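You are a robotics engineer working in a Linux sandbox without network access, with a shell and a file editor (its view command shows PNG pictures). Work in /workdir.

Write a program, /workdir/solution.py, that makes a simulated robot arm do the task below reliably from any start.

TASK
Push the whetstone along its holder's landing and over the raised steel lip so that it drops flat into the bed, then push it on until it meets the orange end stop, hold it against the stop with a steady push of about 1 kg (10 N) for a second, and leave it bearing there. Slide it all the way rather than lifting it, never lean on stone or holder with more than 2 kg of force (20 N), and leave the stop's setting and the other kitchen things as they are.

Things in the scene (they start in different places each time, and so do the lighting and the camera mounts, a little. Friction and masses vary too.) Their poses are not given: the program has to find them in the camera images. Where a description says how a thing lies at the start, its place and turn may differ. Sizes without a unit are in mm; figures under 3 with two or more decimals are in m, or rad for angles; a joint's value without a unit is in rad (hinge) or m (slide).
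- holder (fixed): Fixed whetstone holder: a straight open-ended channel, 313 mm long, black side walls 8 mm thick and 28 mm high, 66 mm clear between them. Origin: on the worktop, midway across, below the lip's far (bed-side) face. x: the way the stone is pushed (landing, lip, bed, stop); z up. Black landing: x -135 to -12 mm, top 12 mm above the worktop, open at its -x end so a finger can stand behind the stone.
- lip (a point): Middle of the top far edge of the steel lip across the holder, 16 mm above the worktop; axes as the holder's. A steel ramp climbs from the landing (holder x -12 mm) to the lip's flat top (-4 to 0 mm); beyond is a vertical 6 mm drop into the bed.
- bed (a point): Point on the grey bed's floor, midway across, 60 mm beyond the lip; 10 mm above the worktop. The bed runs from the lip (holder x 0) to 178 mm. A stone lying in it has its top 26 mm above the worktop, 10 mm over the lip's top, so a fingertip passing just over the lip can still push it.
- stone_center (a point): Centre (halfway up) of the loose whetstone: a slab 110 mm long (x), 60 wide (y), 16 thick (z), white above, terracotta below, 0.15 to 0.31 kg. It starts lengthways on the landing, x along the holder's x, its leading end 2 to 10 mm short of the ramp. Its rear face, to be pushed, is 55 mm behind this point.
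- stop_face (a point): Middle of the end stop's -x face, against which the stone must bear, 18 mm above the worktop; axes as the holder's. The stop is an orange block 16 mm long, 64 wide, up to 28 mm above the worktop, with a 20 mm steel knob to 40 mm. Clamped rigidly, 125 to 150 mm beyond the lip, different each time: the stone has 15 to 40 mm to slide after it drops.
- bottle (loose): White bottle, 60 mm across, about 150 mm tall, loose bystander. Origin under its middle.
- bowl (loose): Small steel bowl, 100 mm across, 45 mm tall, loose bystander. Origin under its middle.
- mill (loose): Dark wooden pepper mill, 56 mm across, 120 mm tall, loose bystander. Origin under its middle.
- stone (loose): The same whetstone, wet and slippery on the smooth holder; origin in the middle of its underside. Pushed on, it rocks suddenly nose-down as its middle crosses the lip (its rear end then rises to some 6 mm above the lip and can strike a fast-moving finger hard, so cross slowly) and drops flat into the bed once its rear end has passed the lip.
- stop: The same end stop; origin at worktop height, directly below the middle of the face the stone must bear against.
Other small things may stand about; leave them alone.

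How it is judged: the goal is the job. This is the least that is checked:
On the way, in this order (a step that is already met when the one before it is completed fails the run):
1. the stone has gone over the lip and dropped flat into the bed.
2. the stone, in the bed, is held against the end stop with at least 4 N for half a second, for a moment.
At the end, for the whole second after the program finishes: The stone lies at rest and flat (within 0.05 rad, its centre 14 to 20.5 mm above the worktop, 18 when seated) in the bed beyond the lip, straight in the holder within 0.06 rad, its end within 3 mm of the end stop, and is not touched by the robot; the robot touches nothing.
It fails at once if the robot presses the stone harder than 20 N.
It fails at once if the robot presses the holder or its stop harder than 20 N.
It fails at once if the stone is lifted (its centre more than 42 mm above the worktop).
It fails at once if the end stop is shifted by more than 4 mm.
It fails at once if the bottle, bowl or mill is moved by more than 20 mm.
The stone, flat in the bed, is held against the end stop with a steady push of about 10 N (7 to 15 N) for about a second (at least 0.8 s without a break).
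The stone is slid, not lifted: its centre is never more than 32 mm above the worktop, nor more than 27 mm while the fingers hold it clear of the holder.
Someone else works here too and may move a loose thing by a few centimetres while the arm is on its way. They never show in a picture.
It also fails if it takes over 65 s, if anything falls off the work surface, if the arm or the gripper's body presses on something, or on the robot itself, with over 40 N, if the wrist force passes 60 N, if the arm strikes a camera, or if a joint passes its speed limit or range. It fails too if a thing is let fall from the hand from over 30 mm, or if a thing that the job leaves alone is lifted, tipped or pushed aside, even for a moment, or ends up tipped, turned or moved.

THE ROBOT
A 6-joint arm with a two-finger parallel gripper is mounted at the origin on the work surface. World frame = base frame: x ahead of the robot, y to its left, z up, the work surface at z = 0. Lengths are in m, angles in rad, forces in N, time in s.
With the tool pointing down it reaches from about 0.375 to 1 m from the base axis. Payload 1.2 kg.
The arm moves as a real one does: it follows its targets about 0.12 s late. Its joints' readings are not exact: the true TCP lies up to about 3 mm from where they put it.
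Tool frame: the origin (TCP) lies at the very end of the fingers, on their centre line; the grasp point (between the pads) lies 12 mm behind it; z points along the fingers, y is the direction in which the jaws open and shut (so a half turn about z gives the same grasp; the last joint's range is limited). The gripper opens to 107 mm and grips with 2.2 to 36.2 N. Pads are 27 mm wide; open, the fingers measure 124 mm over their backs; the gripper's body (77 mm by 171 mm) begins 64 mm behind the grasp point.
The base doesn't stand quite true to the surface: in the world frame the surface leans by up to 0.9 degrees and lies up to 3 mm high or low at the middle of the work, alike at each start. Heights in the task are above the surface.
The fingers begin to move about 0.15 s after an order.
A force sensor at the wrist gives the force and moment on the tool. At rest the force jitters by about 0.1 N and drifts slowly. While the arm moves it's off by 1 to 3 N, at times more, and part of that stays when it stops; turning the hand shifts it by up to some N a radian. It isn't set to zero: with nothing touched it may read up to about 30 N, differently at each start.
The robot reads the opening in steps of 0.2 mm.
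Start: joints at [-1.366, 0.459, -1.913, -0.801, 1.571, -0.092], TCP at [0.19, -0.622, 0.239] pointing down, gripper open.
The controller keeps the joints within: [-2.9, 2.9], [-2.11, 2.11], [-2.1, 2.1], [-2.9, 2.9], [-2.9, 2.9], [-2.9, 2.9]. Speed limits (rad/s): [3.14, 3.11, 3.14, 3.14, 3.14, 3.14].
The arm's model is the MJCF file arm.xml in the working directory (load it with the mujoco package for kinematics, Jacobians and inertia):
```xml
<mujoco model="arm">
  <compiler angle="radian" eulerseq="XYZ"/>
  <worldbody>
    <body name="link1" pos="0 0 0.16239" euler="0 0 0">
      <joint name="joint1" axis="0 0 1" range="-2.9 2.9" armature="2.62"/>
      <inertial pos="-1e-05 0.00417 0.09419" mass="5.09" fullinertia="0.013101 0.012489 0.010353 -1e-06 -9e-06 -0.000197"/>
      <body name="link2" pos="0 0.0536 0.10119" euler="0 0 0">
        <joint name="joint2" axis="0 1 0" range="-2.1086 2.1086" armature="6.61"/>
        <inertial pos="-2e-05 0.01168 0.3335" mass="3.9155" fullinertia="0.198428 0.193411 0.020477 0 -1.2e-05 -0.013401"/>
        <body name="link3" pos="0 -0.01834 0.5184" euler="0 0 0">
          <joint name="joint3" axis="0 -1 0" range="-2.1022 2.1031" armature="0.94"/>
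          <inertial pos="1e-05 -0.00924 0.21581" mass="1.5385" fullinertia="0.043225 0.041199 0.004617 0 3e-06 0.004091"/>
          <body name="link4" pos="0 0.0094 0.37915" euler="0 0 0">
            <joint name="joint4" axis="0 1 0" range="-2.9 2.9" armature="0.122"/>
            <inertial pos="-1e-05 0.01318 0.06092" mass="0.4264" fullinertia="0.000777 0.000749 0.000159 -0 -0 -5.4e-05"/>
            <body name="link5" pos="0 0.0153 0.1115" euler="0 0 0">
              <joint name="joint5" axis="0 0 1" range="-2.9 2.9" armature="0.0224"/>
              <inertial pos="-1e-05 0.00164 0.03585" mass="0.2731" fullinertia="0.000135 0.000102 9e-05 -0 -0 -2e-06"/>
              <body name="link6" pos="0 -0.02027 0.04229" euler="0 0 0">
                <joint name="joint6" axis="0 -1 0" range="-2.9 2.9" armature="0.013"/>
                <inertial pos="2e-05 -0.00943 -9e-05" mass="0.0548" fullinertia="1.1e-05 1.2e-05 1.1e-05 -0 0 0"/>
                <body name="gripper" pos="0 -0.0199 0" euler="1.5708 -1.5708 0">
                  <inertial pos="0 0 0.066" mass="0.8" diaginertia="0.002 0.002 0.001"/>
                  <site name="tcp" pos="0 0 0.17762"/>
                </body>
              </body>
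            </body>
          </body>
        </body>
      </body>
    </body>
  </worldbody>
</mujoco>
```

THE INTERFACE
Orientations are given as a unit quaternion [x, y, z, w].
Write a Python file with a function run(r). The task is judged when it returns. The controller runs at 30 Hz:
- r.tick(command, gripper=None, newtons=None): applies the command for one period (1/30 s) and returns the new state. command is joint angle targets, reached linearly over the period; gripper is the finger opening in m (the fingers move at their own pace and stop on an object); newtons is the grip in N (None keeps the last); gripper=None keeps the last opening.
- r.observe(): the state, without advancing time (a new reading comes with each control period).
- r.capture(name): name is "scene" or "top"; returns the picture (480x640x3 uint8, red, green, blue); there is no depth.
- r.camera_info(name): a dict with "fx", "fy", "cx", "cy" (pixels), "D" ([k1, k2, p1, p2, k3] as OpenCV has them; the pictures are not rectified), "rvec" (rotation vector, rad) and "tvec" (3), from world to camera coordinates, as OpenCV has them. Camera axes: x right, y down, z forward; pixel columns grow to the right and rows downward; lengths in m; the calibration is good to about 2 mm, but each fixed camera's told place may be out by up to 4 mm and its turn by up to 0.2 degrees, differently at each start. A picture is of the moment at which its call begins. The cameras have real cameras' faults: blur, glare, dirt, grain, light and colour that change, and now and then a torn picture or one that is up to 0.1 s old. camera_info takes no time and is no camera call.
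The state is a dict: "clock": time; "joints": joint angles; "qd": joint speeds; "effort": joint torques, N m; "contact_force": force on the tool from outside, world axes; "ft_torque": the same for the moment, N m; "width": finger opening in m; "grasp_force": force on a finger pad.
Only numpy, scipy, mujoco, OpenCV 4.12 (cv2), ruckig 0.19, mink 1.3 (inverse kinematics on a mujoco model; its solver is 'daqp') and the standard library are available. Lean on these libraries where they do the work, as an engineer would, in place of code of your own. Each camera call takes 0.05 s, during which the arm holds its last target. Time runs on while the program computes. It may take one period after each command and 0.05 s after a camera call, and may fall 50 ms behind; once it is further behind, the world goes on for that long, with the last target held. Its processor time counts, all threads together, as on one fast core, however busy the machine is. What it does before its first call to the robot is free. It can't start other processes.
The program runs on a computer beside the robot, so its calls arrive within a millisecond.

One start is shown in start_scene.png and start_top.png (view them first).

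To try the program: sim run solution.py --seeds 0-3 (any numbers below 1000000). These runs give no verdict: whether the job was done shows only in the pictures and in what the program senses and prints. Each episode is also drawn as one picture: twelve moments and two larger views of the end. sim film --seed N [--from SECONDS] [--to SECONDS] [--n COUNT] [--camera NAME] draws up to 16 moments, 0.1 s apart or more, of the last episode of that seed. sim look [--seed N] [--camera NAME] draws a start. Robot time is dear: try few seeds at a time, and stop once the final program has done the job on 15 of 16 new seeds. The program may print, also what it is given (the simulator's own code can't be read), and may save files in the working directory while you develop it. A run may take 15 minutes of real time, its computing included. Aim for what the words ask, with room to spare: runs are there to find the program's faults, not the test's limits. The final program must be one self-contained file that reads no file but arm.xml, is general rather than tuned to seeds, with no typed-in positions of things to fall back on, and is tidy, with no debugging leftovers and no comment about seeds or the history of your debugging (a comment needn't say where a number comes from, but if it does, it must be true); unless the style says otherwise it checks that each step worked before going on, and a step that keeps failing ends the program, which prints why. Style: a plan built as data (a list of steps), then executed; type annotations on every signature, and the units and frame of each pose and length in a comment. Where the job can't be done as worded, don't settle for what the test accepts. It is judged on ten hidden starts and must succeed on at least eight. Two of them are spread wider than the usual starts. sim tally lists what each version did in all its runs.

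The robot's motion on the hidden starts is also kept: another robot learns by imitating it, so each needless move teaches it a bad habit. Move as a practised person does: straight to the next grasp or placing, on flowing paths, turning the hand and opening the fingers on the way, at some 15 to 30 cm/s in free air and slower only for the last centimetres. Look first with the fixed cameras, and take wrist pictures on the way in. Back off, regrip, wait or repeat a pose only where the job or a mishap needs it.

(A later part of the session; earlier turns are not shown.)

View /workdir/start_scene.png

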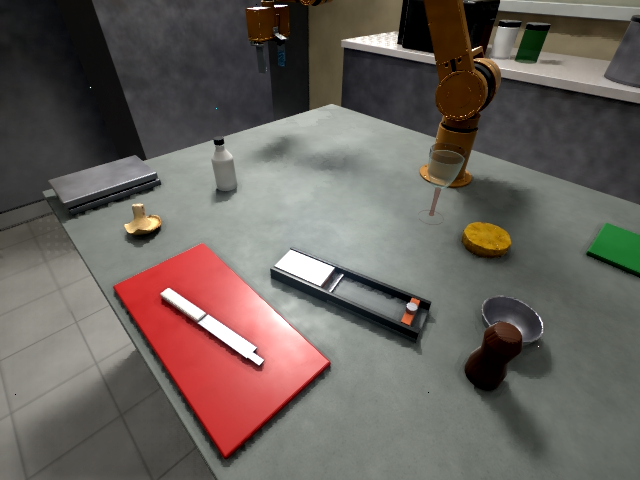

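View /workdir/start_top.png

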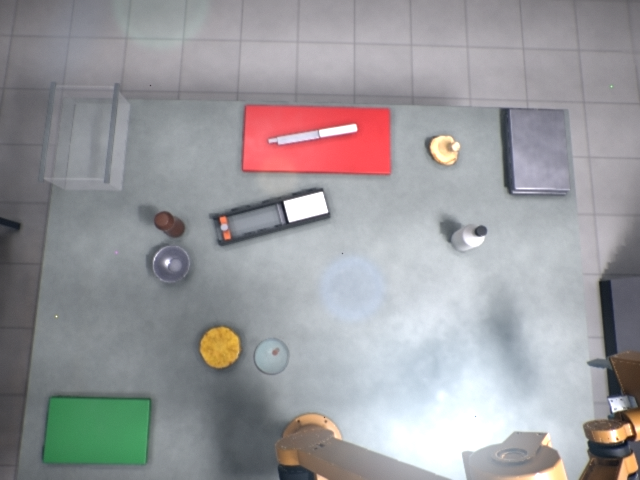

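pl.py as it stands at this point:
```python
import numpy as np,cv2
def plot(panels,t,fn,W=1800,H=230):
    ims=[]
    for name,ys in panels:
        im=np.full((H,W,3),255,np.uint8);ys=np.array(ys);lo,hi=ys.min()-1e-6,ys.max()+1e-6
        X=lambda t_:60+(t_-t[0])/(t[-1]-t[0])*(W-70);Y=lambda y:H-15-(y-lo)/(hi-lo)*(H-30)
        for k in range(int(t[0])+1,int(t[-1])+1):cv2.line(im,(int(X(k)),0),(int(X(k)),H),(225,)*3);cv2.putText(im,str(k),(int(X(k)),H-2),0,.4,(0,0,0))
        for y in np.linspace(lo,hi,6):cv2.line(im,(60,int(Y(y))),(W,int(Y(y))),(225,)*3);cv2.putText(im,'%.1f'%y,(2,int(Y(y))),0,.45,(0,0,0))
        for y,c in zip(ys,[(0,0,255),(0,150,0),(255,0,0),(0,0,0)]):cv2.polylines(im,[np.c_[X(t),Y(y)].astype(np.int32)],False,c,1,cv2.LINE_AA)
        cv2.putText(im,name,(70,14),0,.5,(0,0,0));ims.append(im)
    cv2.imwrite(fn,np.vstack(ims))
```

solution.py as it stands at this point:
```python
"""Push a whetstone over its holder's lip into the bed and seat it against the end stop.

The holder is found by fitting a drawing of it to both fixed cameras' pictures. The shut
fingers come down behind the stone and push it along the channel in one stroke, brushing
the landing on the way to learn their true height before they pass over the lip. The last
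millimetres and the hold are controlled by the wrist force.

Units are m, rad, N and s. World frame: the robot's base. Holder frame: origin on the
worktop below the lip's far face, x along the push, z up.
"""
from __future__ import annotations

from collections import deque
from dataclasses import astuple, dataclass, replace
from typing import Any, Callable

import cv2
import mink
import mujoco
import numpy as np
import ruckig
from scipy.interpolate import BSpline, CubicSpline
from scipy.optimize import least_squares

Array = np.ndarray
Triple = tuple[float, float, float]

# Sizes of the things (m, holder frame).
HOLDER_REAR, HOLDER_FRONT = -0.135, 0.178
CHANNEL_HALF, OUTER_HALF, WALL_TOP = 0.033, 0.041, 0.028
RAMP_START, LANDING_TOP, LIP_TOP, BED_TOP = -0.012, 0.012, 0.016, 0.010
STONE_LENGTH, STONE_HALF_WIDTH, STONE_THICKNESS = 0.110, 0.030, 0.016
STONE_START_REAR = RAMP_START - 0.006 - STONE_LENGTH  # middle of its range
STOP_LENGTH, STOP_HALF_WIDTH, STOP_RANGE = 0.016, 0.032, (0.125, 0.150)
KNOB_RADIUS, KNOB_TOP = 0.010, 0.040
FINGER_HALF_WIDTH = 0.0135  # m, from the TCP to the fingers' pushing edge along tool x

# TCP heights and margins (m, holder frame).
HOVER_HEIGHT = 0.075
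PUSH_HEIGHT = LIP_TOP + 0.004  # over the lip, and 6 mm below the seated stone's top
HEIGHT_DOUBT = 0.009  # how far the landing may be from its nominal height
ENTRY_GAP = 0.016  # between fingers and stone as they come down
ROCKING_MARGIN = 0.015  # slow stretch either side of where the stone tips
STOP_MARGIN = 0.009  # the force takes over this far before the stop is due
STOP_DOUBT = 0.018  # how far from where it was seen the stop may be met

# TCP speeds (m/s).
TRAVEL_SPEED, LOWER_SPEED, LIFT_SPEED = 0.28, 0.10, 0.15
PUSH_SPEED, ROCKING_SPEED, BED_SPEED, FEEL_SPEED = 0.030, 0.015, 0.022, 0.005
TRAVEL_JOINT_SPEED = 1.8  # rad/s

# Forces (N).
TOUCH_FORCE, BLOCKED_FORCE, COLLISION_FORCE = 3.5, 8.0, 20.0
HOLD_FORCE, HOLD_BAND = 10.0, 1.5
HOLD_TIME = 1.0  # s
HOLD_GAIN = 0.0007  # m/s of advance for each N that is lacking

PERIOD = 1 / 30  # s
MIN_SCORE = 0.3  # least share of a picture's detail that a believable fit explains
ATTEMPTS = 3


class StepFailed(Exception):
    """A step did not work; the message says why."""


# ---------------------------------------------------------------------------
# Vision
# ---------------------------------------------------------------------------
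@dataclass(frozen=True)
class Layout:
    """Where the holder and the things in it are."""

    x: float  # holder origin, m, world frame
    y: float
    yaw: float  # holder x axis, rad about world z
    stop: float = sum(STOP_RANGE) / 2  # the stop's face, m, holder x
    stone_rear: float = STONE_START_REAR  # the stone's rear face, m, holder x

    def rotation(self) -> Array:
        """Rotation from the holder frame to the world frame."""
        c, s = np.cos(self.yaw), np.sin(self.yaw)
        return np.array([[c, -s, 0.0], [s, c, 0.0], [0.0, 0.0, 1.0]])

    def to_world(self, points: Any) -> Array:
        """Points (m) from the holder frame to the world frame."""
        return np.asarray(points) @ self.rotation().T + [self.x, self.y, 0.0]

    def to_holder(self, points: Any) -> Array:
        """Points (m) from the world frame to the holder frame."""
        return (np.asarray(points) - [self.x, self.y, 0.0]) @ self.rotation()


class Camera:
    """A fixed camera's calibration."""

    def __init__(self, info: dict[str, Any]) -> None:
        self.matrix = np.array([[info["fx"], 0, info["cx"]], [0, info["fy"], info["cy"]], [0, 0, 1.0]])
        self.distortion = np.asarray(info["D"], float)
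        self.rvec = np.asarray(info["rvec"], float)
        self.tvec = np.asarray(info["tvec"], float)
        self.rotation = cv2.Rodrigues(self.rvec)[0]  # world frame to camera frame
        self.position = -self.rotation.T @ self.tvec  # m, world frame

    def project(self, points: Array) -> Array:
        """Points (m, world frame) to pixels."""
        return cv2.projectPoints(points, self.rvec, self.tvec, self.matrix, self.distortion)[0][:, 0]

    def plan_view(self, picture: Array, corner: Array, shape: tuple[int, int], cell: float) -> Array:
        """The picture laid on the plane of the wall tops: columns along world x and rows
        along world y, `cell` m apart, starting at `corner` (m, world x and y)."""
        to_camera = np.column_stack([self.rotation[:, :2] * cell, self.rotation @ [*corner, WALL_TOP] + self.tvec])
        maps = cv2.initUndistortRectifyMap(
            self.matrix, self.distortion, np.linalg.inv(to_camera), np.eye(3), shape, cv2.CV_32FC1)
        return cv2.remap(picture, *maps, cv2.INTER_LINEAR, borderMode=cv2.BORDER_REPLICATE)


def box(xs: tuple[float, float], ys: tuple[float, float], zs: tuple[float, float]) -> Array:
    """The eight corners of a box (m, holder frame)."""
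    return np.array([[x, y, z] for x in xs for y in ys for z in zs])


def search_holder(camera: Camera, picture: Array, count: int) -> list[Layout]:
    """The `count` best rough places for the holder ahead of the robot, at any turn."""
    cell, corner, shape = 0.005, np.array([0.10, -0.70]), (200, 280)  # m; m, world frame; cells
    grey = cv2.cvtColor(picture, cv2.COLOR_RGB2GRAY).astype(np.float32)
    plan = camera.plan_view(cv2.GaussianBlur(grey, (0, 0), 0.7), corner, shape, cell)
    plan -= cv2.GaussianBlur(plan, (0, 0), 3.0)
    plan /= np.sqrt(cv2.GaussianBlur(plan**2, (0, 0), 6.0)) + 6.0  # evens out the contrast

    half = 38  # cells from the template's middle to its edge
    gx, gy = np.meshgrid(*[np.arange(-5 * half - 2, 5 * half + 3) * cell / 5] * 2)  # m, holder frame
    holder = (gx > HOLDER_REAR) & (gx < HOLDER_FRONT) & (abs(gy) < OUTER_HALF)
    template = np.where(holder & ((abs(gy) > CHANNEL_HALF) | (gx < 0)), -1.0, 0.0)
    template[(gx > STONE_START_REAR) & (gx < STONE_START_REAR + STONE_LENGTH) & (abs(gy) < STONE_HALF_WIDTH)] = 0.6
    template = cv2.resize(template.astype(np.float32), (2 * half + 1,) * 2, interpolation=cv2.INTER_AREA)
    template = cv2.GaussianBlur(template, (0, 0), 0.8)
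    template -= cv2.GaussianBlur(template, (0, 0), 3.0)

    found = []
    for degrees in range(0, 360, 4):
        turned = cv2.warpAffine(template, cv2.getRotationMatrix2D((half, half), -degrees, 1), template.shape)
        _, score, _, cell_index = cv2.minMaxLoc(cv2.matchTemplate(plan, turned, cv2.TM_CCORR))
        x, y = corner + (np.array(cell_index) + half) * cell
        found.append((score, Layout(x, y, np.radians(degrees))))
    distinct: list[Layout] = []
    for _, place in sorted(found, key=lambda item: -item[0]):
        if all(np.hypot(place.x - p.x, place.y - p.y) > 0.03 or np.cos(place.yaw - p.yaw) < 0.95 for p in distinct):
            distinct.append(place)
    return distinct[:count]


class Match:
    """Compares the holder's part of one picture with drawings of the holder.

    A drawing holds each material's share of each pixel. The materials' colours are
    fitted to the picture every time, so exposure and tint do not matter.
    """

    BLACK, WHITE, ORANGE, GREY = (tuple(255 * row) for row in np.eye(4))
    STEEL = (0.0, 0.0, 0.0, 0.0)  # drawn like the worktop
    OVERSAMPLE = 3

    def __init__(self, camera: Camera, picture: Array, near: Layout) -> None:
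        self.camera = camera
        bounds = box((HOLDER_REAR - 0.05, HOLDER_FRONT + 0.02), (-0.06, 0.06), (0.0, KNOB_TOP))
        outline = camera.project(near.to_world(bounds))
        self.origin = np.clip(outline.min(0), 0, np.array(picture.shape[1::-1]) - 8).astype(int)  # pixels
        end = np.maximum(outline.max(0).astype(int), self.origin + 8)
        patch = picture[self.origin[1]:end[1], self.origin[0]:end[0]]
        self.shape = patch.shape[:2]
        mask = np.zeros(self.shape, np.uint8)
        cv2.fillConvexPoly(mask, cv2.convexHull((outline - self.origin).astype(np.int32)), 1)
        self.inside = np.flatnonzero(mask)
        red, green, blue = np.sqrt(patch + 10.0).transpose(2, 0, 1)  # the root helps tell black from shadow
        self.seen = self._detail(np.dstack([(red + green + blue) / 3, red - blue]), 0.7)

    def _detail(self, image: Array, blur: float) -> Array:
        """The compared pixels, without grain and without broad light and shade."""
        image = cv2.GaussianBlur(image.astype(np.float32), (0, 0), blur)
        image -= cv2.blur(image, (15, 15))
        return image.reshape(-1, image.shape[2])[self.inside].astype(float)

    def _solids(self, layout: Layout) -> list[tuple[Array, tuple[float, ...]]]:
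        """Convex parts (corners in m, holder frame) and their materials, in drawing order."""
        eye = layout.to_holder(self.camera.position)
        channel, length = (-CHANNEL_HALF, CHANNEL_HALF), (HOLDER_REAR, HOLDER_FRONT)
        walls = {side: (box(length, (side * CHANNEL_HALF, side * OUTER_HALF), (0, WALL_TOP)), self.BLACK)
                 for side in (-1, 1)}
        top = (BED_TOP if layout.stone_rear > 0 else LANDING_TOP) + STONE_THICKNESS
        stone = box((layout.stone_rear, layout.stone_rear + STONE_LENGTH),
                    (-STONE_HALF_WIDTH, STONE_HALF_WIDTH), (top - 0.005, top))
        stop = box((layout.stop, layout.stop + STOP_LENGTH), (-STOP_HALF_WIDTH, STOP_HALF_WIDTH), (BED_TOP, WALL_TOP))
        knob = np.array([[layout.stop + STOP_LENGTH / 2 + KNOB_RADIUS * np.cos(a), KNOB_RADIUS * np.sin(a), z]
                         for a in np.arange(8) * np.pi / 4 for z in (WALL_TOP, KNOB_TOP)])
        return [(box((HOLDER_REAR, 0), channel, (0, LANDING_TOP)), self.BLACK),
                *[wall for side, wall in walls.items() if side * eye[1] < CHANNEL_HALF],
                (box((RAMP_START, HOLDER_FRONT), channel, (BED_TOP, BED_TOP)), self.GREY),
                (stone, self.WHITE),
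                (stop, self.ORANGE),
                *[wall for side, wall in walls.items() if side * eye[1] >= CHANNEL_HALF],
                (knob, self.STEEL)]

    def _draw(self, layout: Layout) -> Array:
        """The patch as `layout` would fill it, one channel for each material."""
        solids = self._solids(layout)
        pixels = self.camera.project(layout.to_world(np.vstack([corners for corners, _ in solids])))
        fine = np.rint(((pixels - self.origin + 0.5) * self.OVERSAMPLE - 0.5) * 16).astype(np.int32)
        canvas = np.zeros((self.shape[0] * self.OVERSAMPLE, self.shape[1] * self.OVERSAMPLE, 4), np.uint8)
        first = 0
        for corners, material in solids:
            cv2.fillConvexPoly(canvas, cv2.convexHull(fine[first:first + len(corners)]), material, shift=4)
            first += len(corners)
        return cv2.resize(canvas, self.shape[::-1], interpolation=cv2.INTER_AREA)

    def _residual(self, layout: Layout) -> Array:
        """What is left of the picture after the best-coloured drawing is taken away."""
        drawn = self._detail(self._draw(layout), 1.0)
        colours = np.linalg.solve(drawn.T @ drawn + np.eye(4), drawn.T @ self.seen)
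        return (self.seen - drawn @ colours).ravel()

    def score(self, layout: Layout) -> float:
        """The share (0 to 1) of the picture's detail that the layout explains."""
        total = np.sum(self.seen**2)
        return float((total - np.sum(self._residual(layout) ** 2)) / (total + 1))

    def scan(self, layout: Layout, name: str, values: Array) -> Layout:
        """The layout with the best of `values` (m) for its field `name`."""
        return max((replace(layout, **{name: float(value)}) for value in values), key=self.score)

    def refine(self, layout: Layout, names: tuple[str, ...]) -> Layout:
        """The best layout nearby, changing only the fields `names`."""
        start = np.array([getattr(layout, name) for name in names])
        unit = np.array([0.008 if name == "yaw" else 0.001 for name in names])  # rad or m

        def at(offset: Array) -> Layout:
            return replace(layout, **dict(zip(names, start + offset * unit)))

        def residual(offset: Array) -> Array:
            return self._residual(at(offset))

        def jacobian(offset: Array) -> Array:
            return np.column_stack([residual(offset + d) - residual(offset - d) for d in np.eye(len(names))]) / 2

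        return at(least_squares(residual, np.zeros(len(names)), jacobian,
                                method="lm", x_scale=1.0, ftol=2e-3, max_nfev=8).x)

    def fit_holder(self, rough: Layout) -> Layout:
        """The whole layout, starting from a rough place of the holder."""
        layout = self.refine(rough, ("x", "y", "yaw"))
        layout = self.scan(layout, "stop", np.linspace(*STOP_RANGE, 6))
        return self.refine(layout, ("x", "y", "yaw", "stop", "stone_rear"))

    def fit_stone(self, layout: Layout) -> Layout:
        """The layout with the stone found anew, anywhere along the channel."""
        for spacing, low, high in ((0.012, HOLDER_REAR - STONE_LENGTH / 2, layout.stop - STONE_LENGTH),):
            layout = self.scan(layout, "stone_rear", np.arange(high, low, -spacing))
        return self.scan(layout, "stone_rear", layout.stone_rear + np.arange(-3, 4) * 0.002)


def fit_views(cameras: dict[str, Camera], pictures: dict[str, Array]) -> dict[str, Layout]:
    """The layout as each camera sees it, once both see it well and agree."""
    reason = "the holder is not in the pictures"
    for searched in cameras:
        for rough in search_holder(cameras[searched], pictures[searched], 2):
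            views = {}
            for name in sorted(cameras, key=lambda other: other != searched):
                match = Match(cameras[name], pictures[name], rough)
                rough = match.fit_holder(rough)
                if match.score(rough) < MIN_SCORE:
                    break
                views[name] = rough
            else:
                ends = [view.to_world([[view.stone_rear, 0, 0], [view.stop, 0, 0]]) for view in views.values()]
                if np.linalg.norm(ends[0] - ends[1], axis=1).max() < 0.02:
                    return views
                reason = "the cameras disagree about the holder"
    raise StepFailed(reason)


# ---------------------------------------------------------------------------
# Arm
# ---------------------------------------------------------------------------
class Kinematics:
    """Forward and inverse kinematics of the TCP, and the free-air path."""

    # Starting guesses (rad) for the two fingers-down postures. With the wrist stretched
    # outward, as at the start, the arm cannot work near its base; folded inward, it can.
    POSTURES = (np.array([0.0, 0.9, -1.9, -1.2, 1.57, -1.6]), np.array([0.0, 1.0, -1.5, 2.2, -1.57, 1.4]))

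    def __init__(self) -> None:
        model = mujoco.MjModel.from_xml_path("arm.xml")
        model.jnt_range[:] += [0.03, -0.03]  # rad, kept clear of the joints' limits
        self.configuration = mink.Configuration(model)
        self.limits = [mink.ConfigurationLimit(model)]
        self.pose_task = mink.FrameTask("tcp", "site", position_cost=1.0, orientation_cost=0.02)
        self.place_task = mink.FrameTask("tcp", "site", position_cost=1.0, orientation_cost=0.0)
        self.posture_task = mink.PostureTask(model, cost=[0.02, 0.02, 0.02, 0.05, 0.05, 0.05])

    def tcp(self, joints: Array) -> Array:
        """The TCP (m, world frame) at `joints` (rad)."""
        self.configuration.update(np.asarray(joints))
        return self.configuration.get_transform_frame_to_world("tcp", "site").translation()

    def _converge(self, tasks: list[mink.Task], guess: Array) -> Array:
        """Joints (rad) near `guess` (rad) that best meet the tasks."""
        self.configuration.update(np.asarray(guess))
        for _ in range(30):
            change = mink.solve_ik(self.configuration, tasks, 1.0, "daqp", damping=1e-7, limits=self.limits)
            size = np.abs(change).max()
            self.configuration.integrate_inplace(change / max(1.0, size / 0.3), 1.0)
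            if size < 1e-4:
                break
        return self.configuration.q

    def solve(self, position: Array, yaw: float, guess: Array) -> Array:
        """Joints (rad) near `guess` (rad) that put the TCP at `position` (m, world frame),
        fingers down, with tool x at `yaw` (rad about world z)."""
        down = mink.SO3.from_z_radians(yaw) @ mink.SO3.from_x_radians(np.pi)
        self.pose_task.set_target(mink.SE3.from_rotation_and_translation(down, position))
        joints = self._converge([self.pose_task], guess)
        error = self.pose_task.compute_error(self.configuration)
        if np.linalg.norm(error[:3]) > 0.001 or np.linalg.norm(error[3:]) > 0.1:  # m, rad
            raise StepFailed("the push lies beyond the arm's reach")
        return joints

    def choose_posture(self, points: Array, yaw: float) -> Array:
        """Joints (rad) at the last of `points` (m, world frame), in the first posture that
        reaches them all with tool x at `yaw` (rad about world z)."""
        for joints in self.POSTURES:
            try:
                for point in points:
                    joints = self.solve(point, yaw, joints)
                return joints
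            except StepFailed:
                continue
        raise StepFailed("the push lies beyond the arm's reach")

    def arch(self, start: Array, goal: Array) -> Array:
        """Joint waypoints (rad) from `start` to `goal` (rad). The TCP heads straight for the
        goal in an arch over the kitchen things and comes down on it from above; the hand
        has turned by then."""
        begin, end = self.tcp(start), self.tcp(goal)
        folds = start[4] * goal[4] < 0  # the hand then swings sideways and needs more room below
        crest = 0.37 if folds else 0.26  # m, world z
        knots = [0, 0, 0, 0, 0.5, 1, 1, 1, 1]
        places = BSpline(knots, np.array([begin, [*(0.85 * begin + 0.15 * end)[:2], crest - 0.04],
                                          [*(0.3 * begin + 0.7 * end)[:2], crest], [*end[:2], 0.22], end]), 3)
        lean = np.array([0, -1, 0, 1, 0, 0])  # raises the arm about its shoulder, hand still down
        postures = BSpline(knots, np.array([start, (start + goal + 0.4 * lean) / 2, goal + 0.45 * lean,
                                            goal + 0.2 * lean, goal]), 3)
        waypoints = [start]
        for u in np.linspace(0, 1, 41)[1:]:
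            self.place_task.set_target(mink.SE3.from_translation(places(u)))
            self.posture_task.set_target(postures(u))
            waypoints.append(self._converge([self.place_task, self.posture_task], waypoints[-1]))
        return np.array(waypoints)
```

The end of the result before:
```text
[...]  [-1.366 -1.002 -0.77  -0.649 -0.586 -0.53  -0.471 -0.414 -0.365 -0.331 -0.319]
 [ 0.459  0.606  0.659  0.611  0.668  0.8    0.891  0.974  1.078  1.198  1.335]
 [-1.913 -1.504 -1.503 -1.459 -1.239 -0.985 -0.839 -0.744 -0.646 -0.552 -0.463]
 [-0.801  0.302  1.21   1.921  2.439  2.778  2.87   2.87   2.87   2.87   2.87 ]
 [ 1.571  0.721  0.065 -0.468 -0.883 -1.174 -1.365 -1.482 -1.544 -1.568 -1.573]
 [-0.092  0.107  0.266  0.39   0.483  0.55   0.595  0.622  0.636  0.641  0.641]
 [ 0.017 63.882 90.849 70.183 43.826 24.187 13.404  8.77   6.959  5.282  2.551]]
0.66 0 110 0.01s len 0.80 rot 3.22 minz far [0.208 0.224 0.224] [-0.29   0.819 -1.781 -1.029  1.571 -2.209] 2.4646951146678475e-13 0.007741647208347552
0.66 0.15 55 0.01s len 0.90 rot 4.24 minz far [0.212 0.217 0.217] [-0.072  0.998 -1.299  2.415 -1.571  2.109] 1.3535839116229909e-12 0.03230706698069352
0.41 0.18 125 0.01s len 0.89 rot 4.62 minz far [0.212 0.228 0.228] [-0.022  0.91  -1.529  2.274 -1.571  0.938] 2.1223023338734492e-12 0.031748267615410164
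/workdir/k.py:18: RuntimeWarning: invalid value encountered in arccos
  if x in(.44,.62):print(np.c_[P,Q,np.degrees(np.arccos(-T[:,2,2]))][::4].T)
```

```bash
cd /workdir; python - <<'E'
s=open('solution.py').read()
s=s.replace('''        for spacing, low, high in ((0.012, HOLDER_REAR - STONE_LENGTH / 2, layout.stop - STONE_LENGTH),):
            layout = self.scan(layout, "stone_rear", np.arange(high, low, -spacing))
''','''        places = np.arange(layout.stop - STONE_LENGTH, HOLDER_REAR - STONE_LENGTH / 2, -0.012)
        layout = self.scan(layout, "stone_rear", places)
''')
s=s.replace('''    # Starting guesses (rad) for the two fingers-down postures. With the wrist stretched
    # outward, as at the start, the arm cannot work near its base; folded inward, it can.
    POSTURES = (np.array([0.0, 0.9, -1.9, -1.2, 1.57, -1.6]), np.array([0.0, 1.0, -1.5, 2.2, -1.57, 1.4]))
''','''    # The two fingers-down postures: a guess for the joints (rad), and tool x's angle to the
    # push (rad) that turns the hand least. With the wrist stretched outward, as at the
    # start, the arm cannot work near its base; with it folded inward, it can.
    POSTURES = ((np.array([0.0, 0.9, -1.9, -1.2, 1.57, 1.4]), -np.pi),
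                (np.array([0.0, 1.0, -1.5, 2.2, -1.57, 1.4]), 0.0))
''')
a=s.index('    def choose_posture');b=s.index('    def arch')
s=s[:a]+'''    def choose_posture(self, points: Array, heading: float) -> tuple[Array, float]:
        """The first posture that reaches all `points` (m, world frame) for a push along
        `heading`: its joints (rad) at the last point, and its tool yaw (rad about world z)."""
        for joints, turn in self.POSTURES:
            try:
                for point in points:
                    joints = self.solve(point, heading + turn, joints)
                return joints, heading + turn
            except StepFailed:
                continue
        raise StepFailed("the push lies beyond the arm's reach")

'''+s[b:]
s+='''

class Arm:
    """Streams targets to the robot and keeps watch on the wrist force.

    Successive moves take over each other's speed, so the hand does not stop between them.
    """

    def __init__(self, robot: Any, kinematics: Kinematics, frame: Layout) -> None:
        self.robot, self.kinematics, self.frame = robot, kinematics, frame
        self.state = robot.observe()
        self.joints = np.array(self.state["joints"])  # last target, rad
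        self.yaw = 0.0  # tool x while pushing, rad about world z; set by travel()
        self.forces = deque([self.force()], maxlen=20)  # N, holder frame, newest last
        self.generator = ruckig.Ruckig(3, PERIOD)
        self.motion = ruckig.InputParameter(3)  # the TCP's target, m, holder frame
        self.motion.synchronization = ruckig.Synchronization.No
        self.motion.max_acceleration, self.motion.max_jerk = [0.5] * 3, [6.0] * 3

    def place(self) -> Array:
        """The TCP as the joints read (m, holder frame)."""
        return self.frame.to_holder(self.kinematics.tcp(self.state["joints"]))

    def target(self) -> Array:
        """The TCP's last target (m, holder frame)."""
        return np.array(self.motion.current_position)

    def force(self) -> Array:
        """The wrist force as read, offset included (N, holder frame)."""
        return np.asarray(self.state["contact_force"]) @ self.frame.rotation()

    def baseline(self) -> Array:
        """The wrist force a moment ago (N, holder frame); it follows the sensor's drift."""
        return np.median(list(self.forces)[:15], axis=0)

    def felt(self) -> Array:
        """The force that has just come up (N, holder frame)."""
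        return self.force() - self.baseline()

    def _send(self, joints: Array) -> None:
        """One period toward `joints` (rad), fingers shut."""
        self.joints = joints
        self.state = self.robot.tick(joints, gripper=0.0, newtons=10.0)
        self.forces.append(self.force())

    def _set_motion(self, position: Array, velocity: Any) -> None:
        """Go on from `position` (m) at `velocity` (m/s), both in the holder frame."""
        self.motion.current_position = list(position)
        self.motion.current_velocity = list(velocity)
        self.motion.current_acceleration = [0.0] * 3

    def _send_target(self) -> None:
        """One period toward the TCP's target."""
        self._send(self.kinematics.solve(self.frame.to_world(self.target()), self.yaw, self.joints))

    def halt(self) -> None:
        """Put the target where the hand is, so that the lagging arm presses no further."""
        self._set_motion(self.place(), np.zeros(3))
        self._send(np.array(self.state["joints"]))

    def _guard(self, limit: float) -> None:
        """Halt and fail if more than `limit` N has come up."""
        felt = self.felt()
        if np.linalg.norm(felt) > limit:
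            self.halt()
            raise StepFailed(f"blocked by {felt.round(1)} N at {self.place().round(3)} m (holder frame)")

    def travel(self, goal: Array, yaw: float) -> None:
        """Arch over to `goal` (rad), where tool x is at `yaw` (rad about world z), and
        arrive still moving down."""
        waypoints = self.kinematics.arch(self.joints, goal)
        places = np.array([self.kinematics.tcp(joints) for joints in waypoints])
        by_tcp = np.linalg.norm(np.diff(places, axis=0), axis=1) / TRAVEL_SPEED  # s for each leg
        by_joints = np.abs(np.diff(waypoints, axis=0)).max(axis=1) / TRAVEL_JOINT_SPEED
        times = np.r_[0, np.cumsum(np.linalg.norm([by_tcp, by_joints], 6, axis=0))]
        path = CubicSpline(times, waypoints)

        pace, timing = ruckig.InputParameter(1), ruckig.Trajectory(1)  # progress, in s at full speed
        pace.current_position, pace.target_position = [0.0], [times[-1]]
        pace.target_velocity = [LOWER_SPEED / TRAVEL_SPEED]
        pace.max_velocity, pace.max_acceleration, pace.max_jerk = [1.0], [1.6], [6.0]
        ruckig.Ruckig(1).calculate(pace, timing)
        for t in np.linspace(0, timing.duration, round(timing.duration / PERIOD) + 1)[1:]:
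            self._send(path(timing.at_time(t)[0][0]))
            self._guard(COLLISION_FORCE)
        self.yaw = yaw
        self._set_motion(self.frame.to_holder(places[-1]), (0.0, 0.0, -LOWER_SPEED))

    def glide(self, goal: Triple, speeds: Triple, until: Callable[[], bool] | None = None,
              limit: float = BLOCKED_FORCE) -> bool:
        """Move the TCP toward `goal` (m, holder frame), each axis at its own speed (m/s),
        failing on more than `limit` N. True if `until` came true before the goal."""
        self.motion.target_position, self.motion.max_velocity = list(goal), list(speeds)
        output, result = ruckig.OutputParameter(3), ruckig.Result.Working
        self.generator.reset()
        while not (until and until()):
            if result == ruckig.Result.Finished:
                return False
            result = self.generator.update(self.motion, output)
            output.pass_to_input(self.motion)
            self._send_target()
            self._guard(limit)
        return True

    def creep(self, speed: float) -> None:
        """One period along holder x at `speed` (m/s)."""
        velocity = np.array([speed, 0.0, 0.0])
        self._set_motion(self.target() + velocity * PERIOD, velocity)
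        self._send_target()


# ---------------------------------------------------------------------------
# The job
# ---------------------------------------------------------------------------
class Job:
    """What is known of the scene, and the actions that the plan is made of."""

    def __init__(self, robot: Any, kinematics: Kinematics) -> None:
        self.robot = robot
        self.cameras = {name: Camera(robot.camera_info(name)) for name in ("top", "scene")}
        views = self._survey()
        self.scene_view = views["scene"]  # the one camera that the working arm does not block
        self.layout = Layout(*np.mean([astuple(view) for view in views.values()], axis=0))
        self.stone_rear = self.layout.stone_rear  # m, holder x, as last seen
        self.seated = self.layout.stop - STONE_LENGTH - FINGER_HALF_WIDTH  # TCP at the stop, m, holder x
        self.height = PUSH_HEIGHT  # TCP while pushing, m, holder z; corrected by touch
        self.arm = Arm(robot, kinematics, self.layout)

    def _survey(self) -> dict[str, Layout]:
        """Find the holder in both cameras, with new pictures if need be."""
        for _ in range(ATTEMPTS):
            pictures = {name: np.median([self.robot.capture(name) for _ in range(3)], axis=0).astype(np.uint8)
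                        for name in self.cameras}
            try:
                return fit_views(self.cameras, pictures)
            except StepFailed as failure:
                print(f"find the holder: {failure}")
        raise StepFailed("the holder could not be found")

    def _see_stone(self, expected: float) -> float:
        """The stone's rear face (m, holder x) in a new picture. If it is not at `expected`
        (m, holder x), two pictures must agree on it."""
        for _ in range(2 * ATTEMPTS):
            match = Match(self.cameras["scene"], self.robot.capture("scene"), self.scene_view)
            view = match.fit_stone(self.scene_view)
            if match.score(view) >= MIN_SCORE:
                if abs(view.stone_rear - expected) < SIGHT_DOUBT:
                    return view.stone_rear
                expected = view.stone_rear
            self.arm.halt()
        raise StepFailed("the stone cannot be seen clearly")

    def _entry(self) -> float:
        """Where the fingers come down (m, holder x): behind the stone, with landing left to feel."""
        return min(self.stone_rear - FINGER_HALF_WIDTH - ENTRY_GAP, FEEL_END - 0.01)

    def reach(self) -> None:
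        """Travel to above the entry, shutting the fingers on the way."""
        entry = self._entry()
        stroke = [(x, 0.0, PUSH_HEIGHT) for x in np.linspace(self.seated + STOP_MARGIN, entry, 4)]
        points = self.layout.to_world([*stroke, (entry, 0.0, HOVER_HEIGHT)])
        self.arm.travel(*self.arm.kinematics.choose_posture(points, self.layout.yaw))
        if self.arm.state["width"] > 0.004:
            raise StepFailed("the fingers did not shut")

    def lower(self) -> None:
        """Look whether the stone has been moved, and come down behind it."""
        shift = self._see_stone(self.scene_view.stone_rear) - self.scene_view.stone_rear
        if abs(shift) >= SIGHT_DOUBT:
            self.stone_rear = self.layout.stone_rear + shift
        arm, entry, speeds = self.arm, self._entry(), (LOWER_SPEED,) * 3
        arm.glide((entry, 0.0, HOVER_HEIGHT), speeds, lambda: arm.target()[0] < entry + 0.004)
        arm.glide((entry, 0.0, self.height), speeds, lambda: arm.target()[2] < self.height + 0.006)

    def push(self, end: float, speed: float) -> None:
        """Push at `speed` (m/s) until the TCP passes `end` (m, holder x) or the stop is felt."""
        arm = self.arm

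        def stop_felt() -> bool:
            return arm.place()[0] > self.seated - STOP_DOUBT and arm.felt()[0] < -TOUCH_FORCE

        arm.glide((end + 0.02, 0.0, self.height), (speed, speed, LOWER_SPEED),
                  lambda: arm.target()[0] >= end or stop_felt())
        if stop_felt():
            arm.halt()

    def feel_landing(self, end: float, speed: float) -> None:
        """Push on at `speed` (m/s), no further than `end` (m, holder x), sinking until the
        fingertips brush the landing; then rise to the height that clears the lip."""
        arm = self.arm
        if not arm.glide((end, 0.0, LANDING_TOP - HEIGHT_DOUBT), (speed, speed, FEEL_SPEED),
                         lambda: arm.felt()[2] > TOUCH_FORCE, COLLISION_FORCE):
            raise StepFailed("the landing was not felt")
        landing = arm.place()[2]  # m, holder z as the joints read
        self.height = landing + PUSH_HEIGHT - LANDING_TOP
        arm.glide((end, 0.0, self.height), (speed, speed, LOWER_SPEED),
                  lambda: arm.place()[2] > landing + 0.003, COLLISION_FORCE)

    def hold(self, newtons: float, seconds: float) -> None:
        """Creep on to the stop and bear on it with `newtons` for `seconds` without a break."""
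        arm = self.arm
        sliding = arm.baseline()[0]  # N: the sensor's offset and the stone's friction
        held, deadline = 0.0, arm.state["clock"] + 8.0  # s
        while held < seconds:
            lack = newtons - (sliding - arm.force()[0])
            held = held + PERIOD if abs(lack) < HOLD_BAND else 0.0
            if arm.place()[0] > self.seated + STOP_DOUBT:
                raise StepFailed("the stop was not met")
            if arm.state["clock"] > deadline:
                raise StepFailed("the force on the stop did not settle")
            arm.creep(HOLD_GAIN * lack)

    def withdraw(self) -> None:
        """Ease off the stone, then rise clear in the same movement."""
        arm = self.arm
        x = arm.target()[0]
        arm.glide((x - 0.02, 0.0, arm.target()[2]), (PUSH_SPEED,) * 3, lambda: arm.target()[0] < x - 0.006, np.inf)
        arm.glide((x - 0.02, 0.0, HOVER_HEIGHT), (PUSH_SPEED, PUSH_SPEED, LIFT_SPEED), limit=COLLISION_FORCE)

    def check_seated(self) -> None:
        """Look whether the stone was left at the stop."""
        seated = self.scene_view.stop - STONE_LENGTH
        gap = seated - self._see_stone(seated)
        if gap >= SIGHT_DOUBT:
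            raise StepFailed(f"the stone lies {gap * 1000:.0f} mm short of the stop")


@dataclass(frozen=True)
class Step:
    """One entry of the plan."""

    name: str
    action: Callable[..., None]
    arguments: tuple[float, ...] = ()
    retry_from: str | None = "come down behind the stone"  # None: a failure ends the job


def make_plan(job: Job) -> list[Step]:
    """The steps in order. Places are the TCP's (m, holder x); speeds are in m/s."""
    tipping = -STONE_LENGTH / 2 - FINGER_HALF_WIDTH  # the stone's middle is over the lip
    return [
        Step("reach over to the holder", job.reach, retry_from=None),
        Step("come down behind the stone", job.lower),
        Step("meet the stone", job.push, (HOLDER_REAR, PUSH_SPEED)),
        Step("feel the landing", job.feel_landing, (FEEL_END, PUSH_SPEED)),
        Step("push the stone onto the lip", job.push, (tipping - 0.012, PUSH_SPEED)),
        Step("let it tip slowly", job.push, (tipping + 0.018, ROCKING_SPEED)),
        Step("push it into the bed", job.push, (job.seated - STOP_MARGIN, BED_SPEED)),
        Step("hold it against the stop", job.hold, (HOLD_FORCE, HOLD_TIME)),
        Step("withdraw", job.withdraw, retry_from=None),
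        Step("check that it is seated", job.check_seated),
    ]


def execute(job: Job, plan: list[Step]) -> None:
    """Run the plan. After a mishap the hand draws clear and the push is begun again."""
    names = [step.name for step in plan]
    index = failures = 0
    while index < len(plan):
        step = plan[index]
        try:
            step.action(*step.arguments)
            index += 1
        except StepFailed as failure:
            print(f"{step.name}: {failure}")
            failures += 1
            if job.arm.place()[2] < HOVER_HEIGHT - 0.02:
                job.withdraw()
            if step.retry_from is None or failures == ATTEMPTS:
                raise StepFailed(f"could not {step.name}") from failure
            index = names.index(step.retry_from)


def run(r: Any) -> None:
    """Do the job on robot `r`."""
    kinematics = Kinematics()
    try:
        job = Job(r, kinematics)
        execute(job, make_plan(job))
        print("Done: the stone lies in the bed against the stop.")
    except StepFailed as failure:
        print(f"Gave up: {failure}.")
'''
s=s.replace("ROCKING_MARGIN = 0.015  # slow stretch either side of where the stone tips\n","FEEL_END = -0.090  # the landing is felt for before here, while the stone's rear still rests on it\n")
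s=s.replace("STOP_DOUBT = 0.018  # how far from where it was seen the stop may be met\n","STOP_DOUBT = 0.018  # how far from where it was seen the stop may be met\nSIGHT_DOUBT = 0.007  # a smaller change in the stone's place may be the camera's error\n")
s=s.replace("8.0, 20.0","8.0, 15.0")
open('solution.py','w').write(s)
E
cat > tail_dev.py <<'E'

import pickle
_run=run
def run(r):
    log=[];ev=[];pics=[];J=[];tag=[0]
    class R:
        def __getattr__(s,n):return getattr(r,n)
        def capture(s,n):
            im=r.capture(n);pics.append((n,r.observe()['clock'],im));return im
        def tick(s,q,**k):
            st=r.tick(q,**k);log.append([st['clock'],tag[0],*q,*st['joints'],*st['contact_force'],*st['ft_torque']]);return st
    global make_plan
    mp=make_plan
    def make_plan(job):
        J.append(job);P=mp(job)
        def w(i,s):
            def f(*a):
                tag[0]=i;ev.append((i,round(r.observe()['clock'],2)));s.action(*a)
            return replace(s,action=f)
        return [w(i,s) for i,s in enumerate(P)]
    try:_run(R())
    finally:
        j=J[0] if J else None
        d=dict(log=np.array(log),pics=pics,ev=ev,info={c:r.camera_info(c) for c in('top','scene')})
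        if j:d.update(L=astuple(j.layout),S=astuple(j.scene_view),h=j.height,seated=j.seated,rear=j.stone_rear)
        n='data/r_%d.pkl'%(d['info']['top']['tvec'][2]*1e6);pickle.dump(d,open(n,'wb'));print(n,[t for i,t in ev])
E
cat > an.py <<'E'
import sys,pickle,glob,os
from solution import *
from pl import plot
np.set_printoptions(precision=1,suppress=True,linewidth=200)
K=Kinematics()
fs=sorted(glob.glob('data/r_*.pkl'),key=os.path.getmtime)[-int(sys.argv[1]):]
for n,f in enumerate(fs):
    d=pickle.load(open(f,'rb'))
    if 'L' not in d: print(f,'NO HOLDER');continue
    L=Layout(*d['L']);S=Layout(*d['S']);g=d['log'];t=g[:,0];tag=g[:,1]
    C=L.to_holder([K.tcp(q) for q in g[:,2:8]])*1e3;P=L.to_holder([K.tcp(q) for q in g[:,8:14]])*1e3
    F=g[:,14:17]@L.rotation();M=g[:,17:20]@L.rotation()
    try:
        i=np.flatnonzero(tag==2)[0];F=F-np.median(F[i:i+8],0);M=M-np.median(M[i:i+8],0)
        h=np.flatnonzero(tag==7);fe=np.flatnonzero(tag==3)
        free=np.median(F[-8:],0)
        band=(-F[:,0]>7)&(-F[:,0]<15)&(tag>=7)
        cam=Camera(d['info']['scene']);sc=[]
        for nme,tt,im in d['pics'][6:]:
            m=Match(cam,im,S);v=m.fit_stone(S);sc.append('%.0f(%.2f)'%((v.stone_rear-(S.stone_rear if tt<9 else S.stop-.11))*1e3,m.score(v)))
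        print(f[7:14],'xy %.2f %.2f yaw %3.0f stop %.0f'%(L.x,L.y,np.degrees(L.yaw),L.stop*1e3),'dz %.1f feelx %.0f feelF %.1f'%(d['h']*1e3-20,P[fe[-1],0],np.linalg.norm(F[fe],axis=1).max()),'pushF %.1f'%np.linalg.norm(F[(tag>3)&(tag<7)],axis=1).max(),'dx %.1f'%(P[h[-1],0]-d['seated']*1e3),'hold',F[h[-15:]].mean(0),'%.2fs'%(band.sum()/30),'free',free,'trav %.1f'%np.linalg.norm(F[tag==0]-F[0],axis=1).max(),'see',*sc,'T %.1f'%t[-1], 'flip' if g[-1,6]<0 else '')
    except Exception as e: print(f,'ERR',e)
    V=np.r_[0,np.linalg.norm(np.diff(P,axis=0),axis=1)/np.diff(t)]
    plot([('F',F.T),('x',np.c_[C[:,0],P[:,0]].T.clip(-200,100)),('z',np.c_[C[:,2],P[:,2]].T.clip(-1,40)),('speed',[V]),('M',M.T)],t,f'pics/r{n}.png')
E
cat > go.sh <<'E'
cat solution.py tail_dev.py > dev.py; sim run dev.py --seeds $1 | grep -v -e drawn -e printed | sed 's/(forces.*limit)//'; OMP_NUM_THREADS=1 python an.py $2
E
bash go.sh 0-3 4
```

```text
seed 0: ran (18.59 s, 0.26 s of it while the program computed)
  peaks : {'wrist_N': 10.18, 'joint_speed': 0.57}
    Done: the stone lies in the bed against the stop.
    data/r_1104283.pkl [0.56, 4.42, 4.97, 5.67, 7.71, 8.11, 10.14, 12.88, 16.18, 17.24]
seed 1: ran (18.27 s, 0.24 s of it while the program computed)
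  peaks : {'wrist_N': 10.69, 'joint_speed': 0.57}
    Done: the stone lies in the bed against the stop.
    data/r_1124566.pkl [0.54, 4.61, 5.16, 5.99, 8.26, 8.66, 10.69, 13.29, 15.86, 16.93]
seed 2: ran (17.47 s, 0.23 s of it while the program computed)
  peaks : {'wrist_N': 10.84, 'joint_speed': 0.57}
    Done: the stone lies in the bed against the stop.
    data/r_1129220.pkl [0.53, 4.3, 4.85, 5.55, 7.52, 7.92, 9.95, 12.38, 15.05, 16.12]
seed 3: ran (18.67 s, 0.24 s of it while the program computed)
  peaks : {'wrist_N': 10.48, 'joint_speed': 0.57}
    Done: the stone lies in the bed against the stop.
    data/r_1143590.pkl [0.54, 4.38, 4.92, 5.86, 7.92, 8.32, 10.36, 13.19, 16.26, 17.32]
4 run
1129220 xy 0.51 0.02 yaw  69 stop 135 dz 0.9 feelx -90 feelF 9.2 pushF 2.4 dx -2.7 hold [-10.4   0.8   0.4] 1.67s free [0.4 0.  1.2] trav 2.5 see 1(0.77) 2(0.60) T 16.1 flip
1124566 xy 0.55 0.01 yaw 113 stop 139 dz 0.4 feelx -90 feelF 8.9 pushF 2.4 dx -3.6 hold [-10.3   0.5   0.7] 1.67s free [ 0.2 -0.5  0.6] trav 3.7 see -1(0.74) 2(0.71) T 16.9 flip
1143590 xy 0.49 0.03 yaw  94 stop 144 dz 0.8 feelx -90 feelF 7.7 pushF 2.0 dx 0.6 hold [-10.    2.5   0.1] 1.53s free [ 0.2 -0.3  0.5] trav 3.2 see -1(0.80) -2(0.73) T 17.3 flip
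1104283 xy 0.58 0.01 yaw  64 stop 142 dz 0.6 feelx -90 feelF 7.1 pushF 2.4 dx 1.2 hold [-9.7  0.2  0.6] 1.57s free [0.4 0.1 1.1] trav 3.4 see 0(0.58) 0(0.51) T 17.2 flip
```

View /workdir/pics/r0.png

```bash
cd /workdir; sim film --seed 2 --from 0.5 --to 5.5 --n 12; ls -t pics | head -12
```

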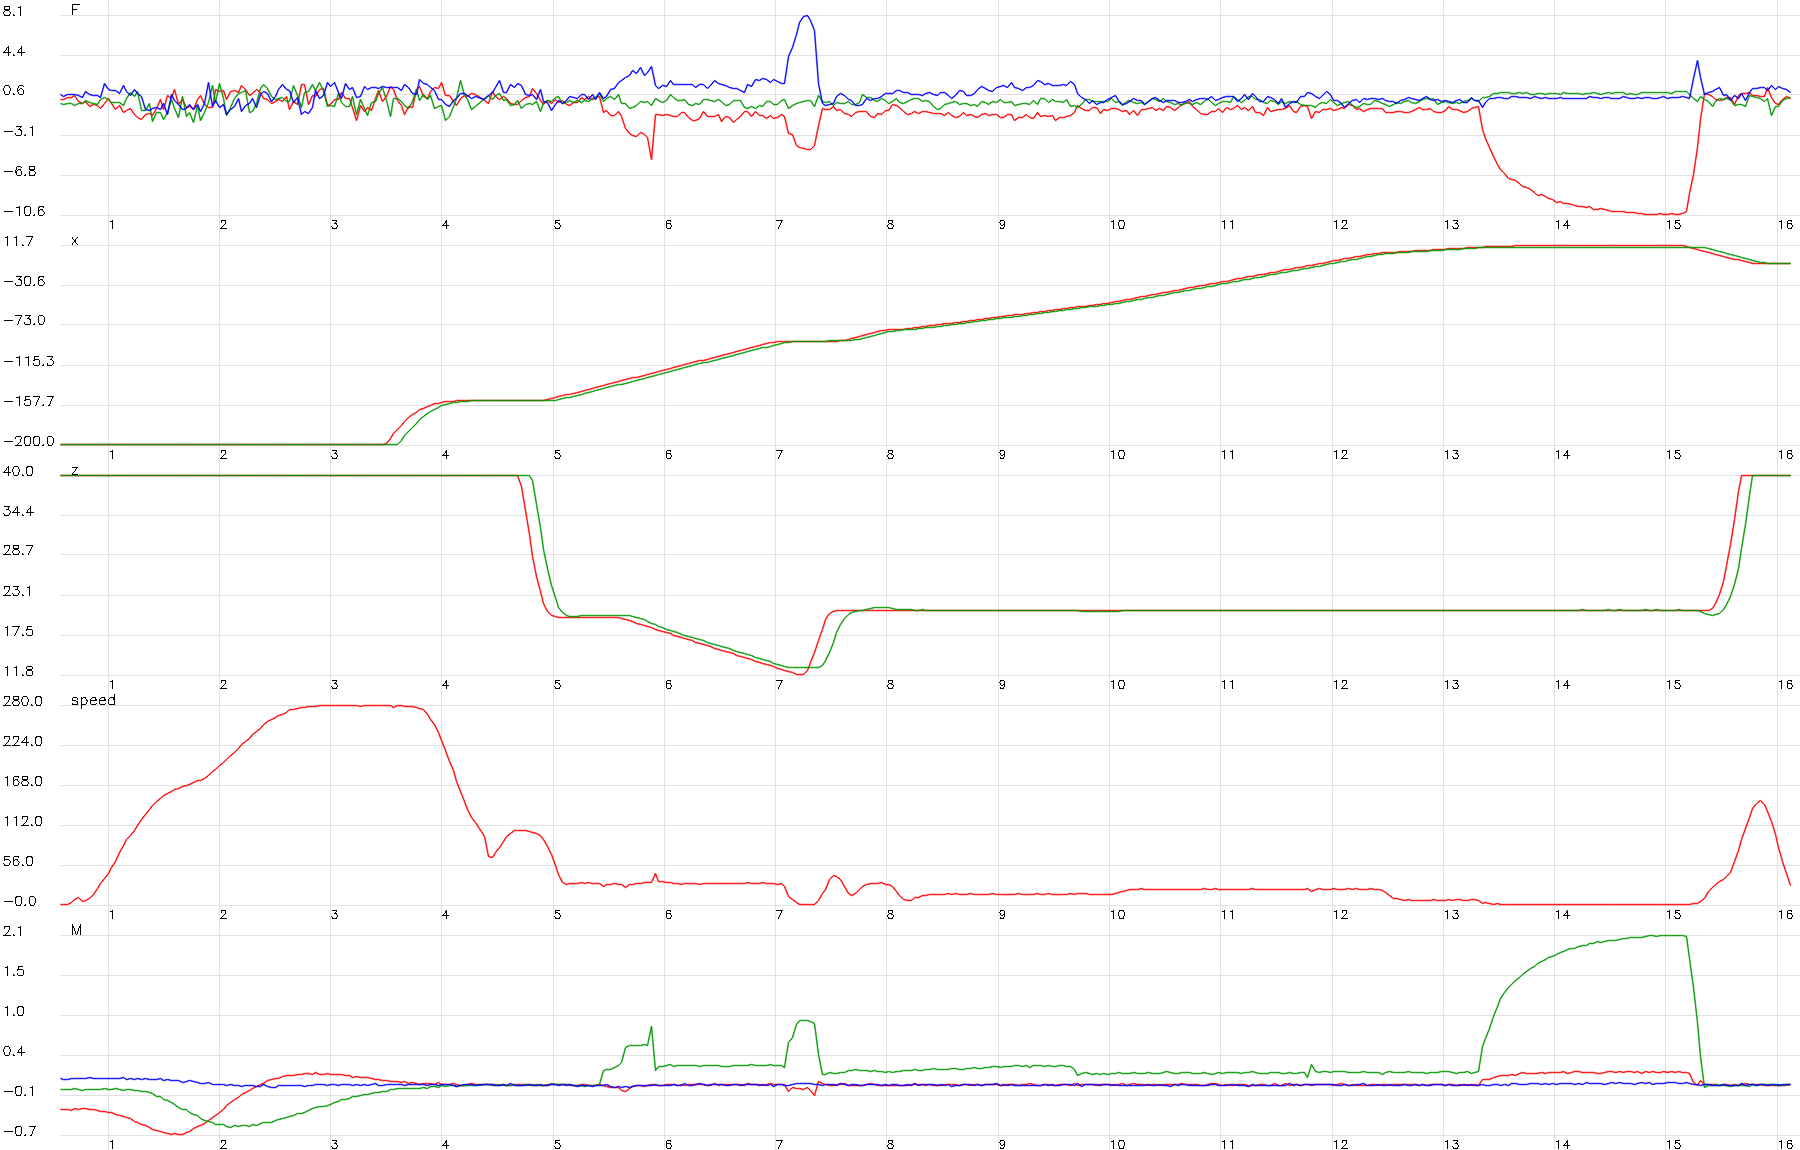

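```text
picture: /workdir/pics/part_0_2.png
part_0_2.png
r3.png
r2.png
r1.png
r0.png
film_20_3.png
film_20_2.png
film_20_1.png
film_20_0.png
p1.png
e1.png
p0.png
```

View /workdir/pics/part_0_2.png

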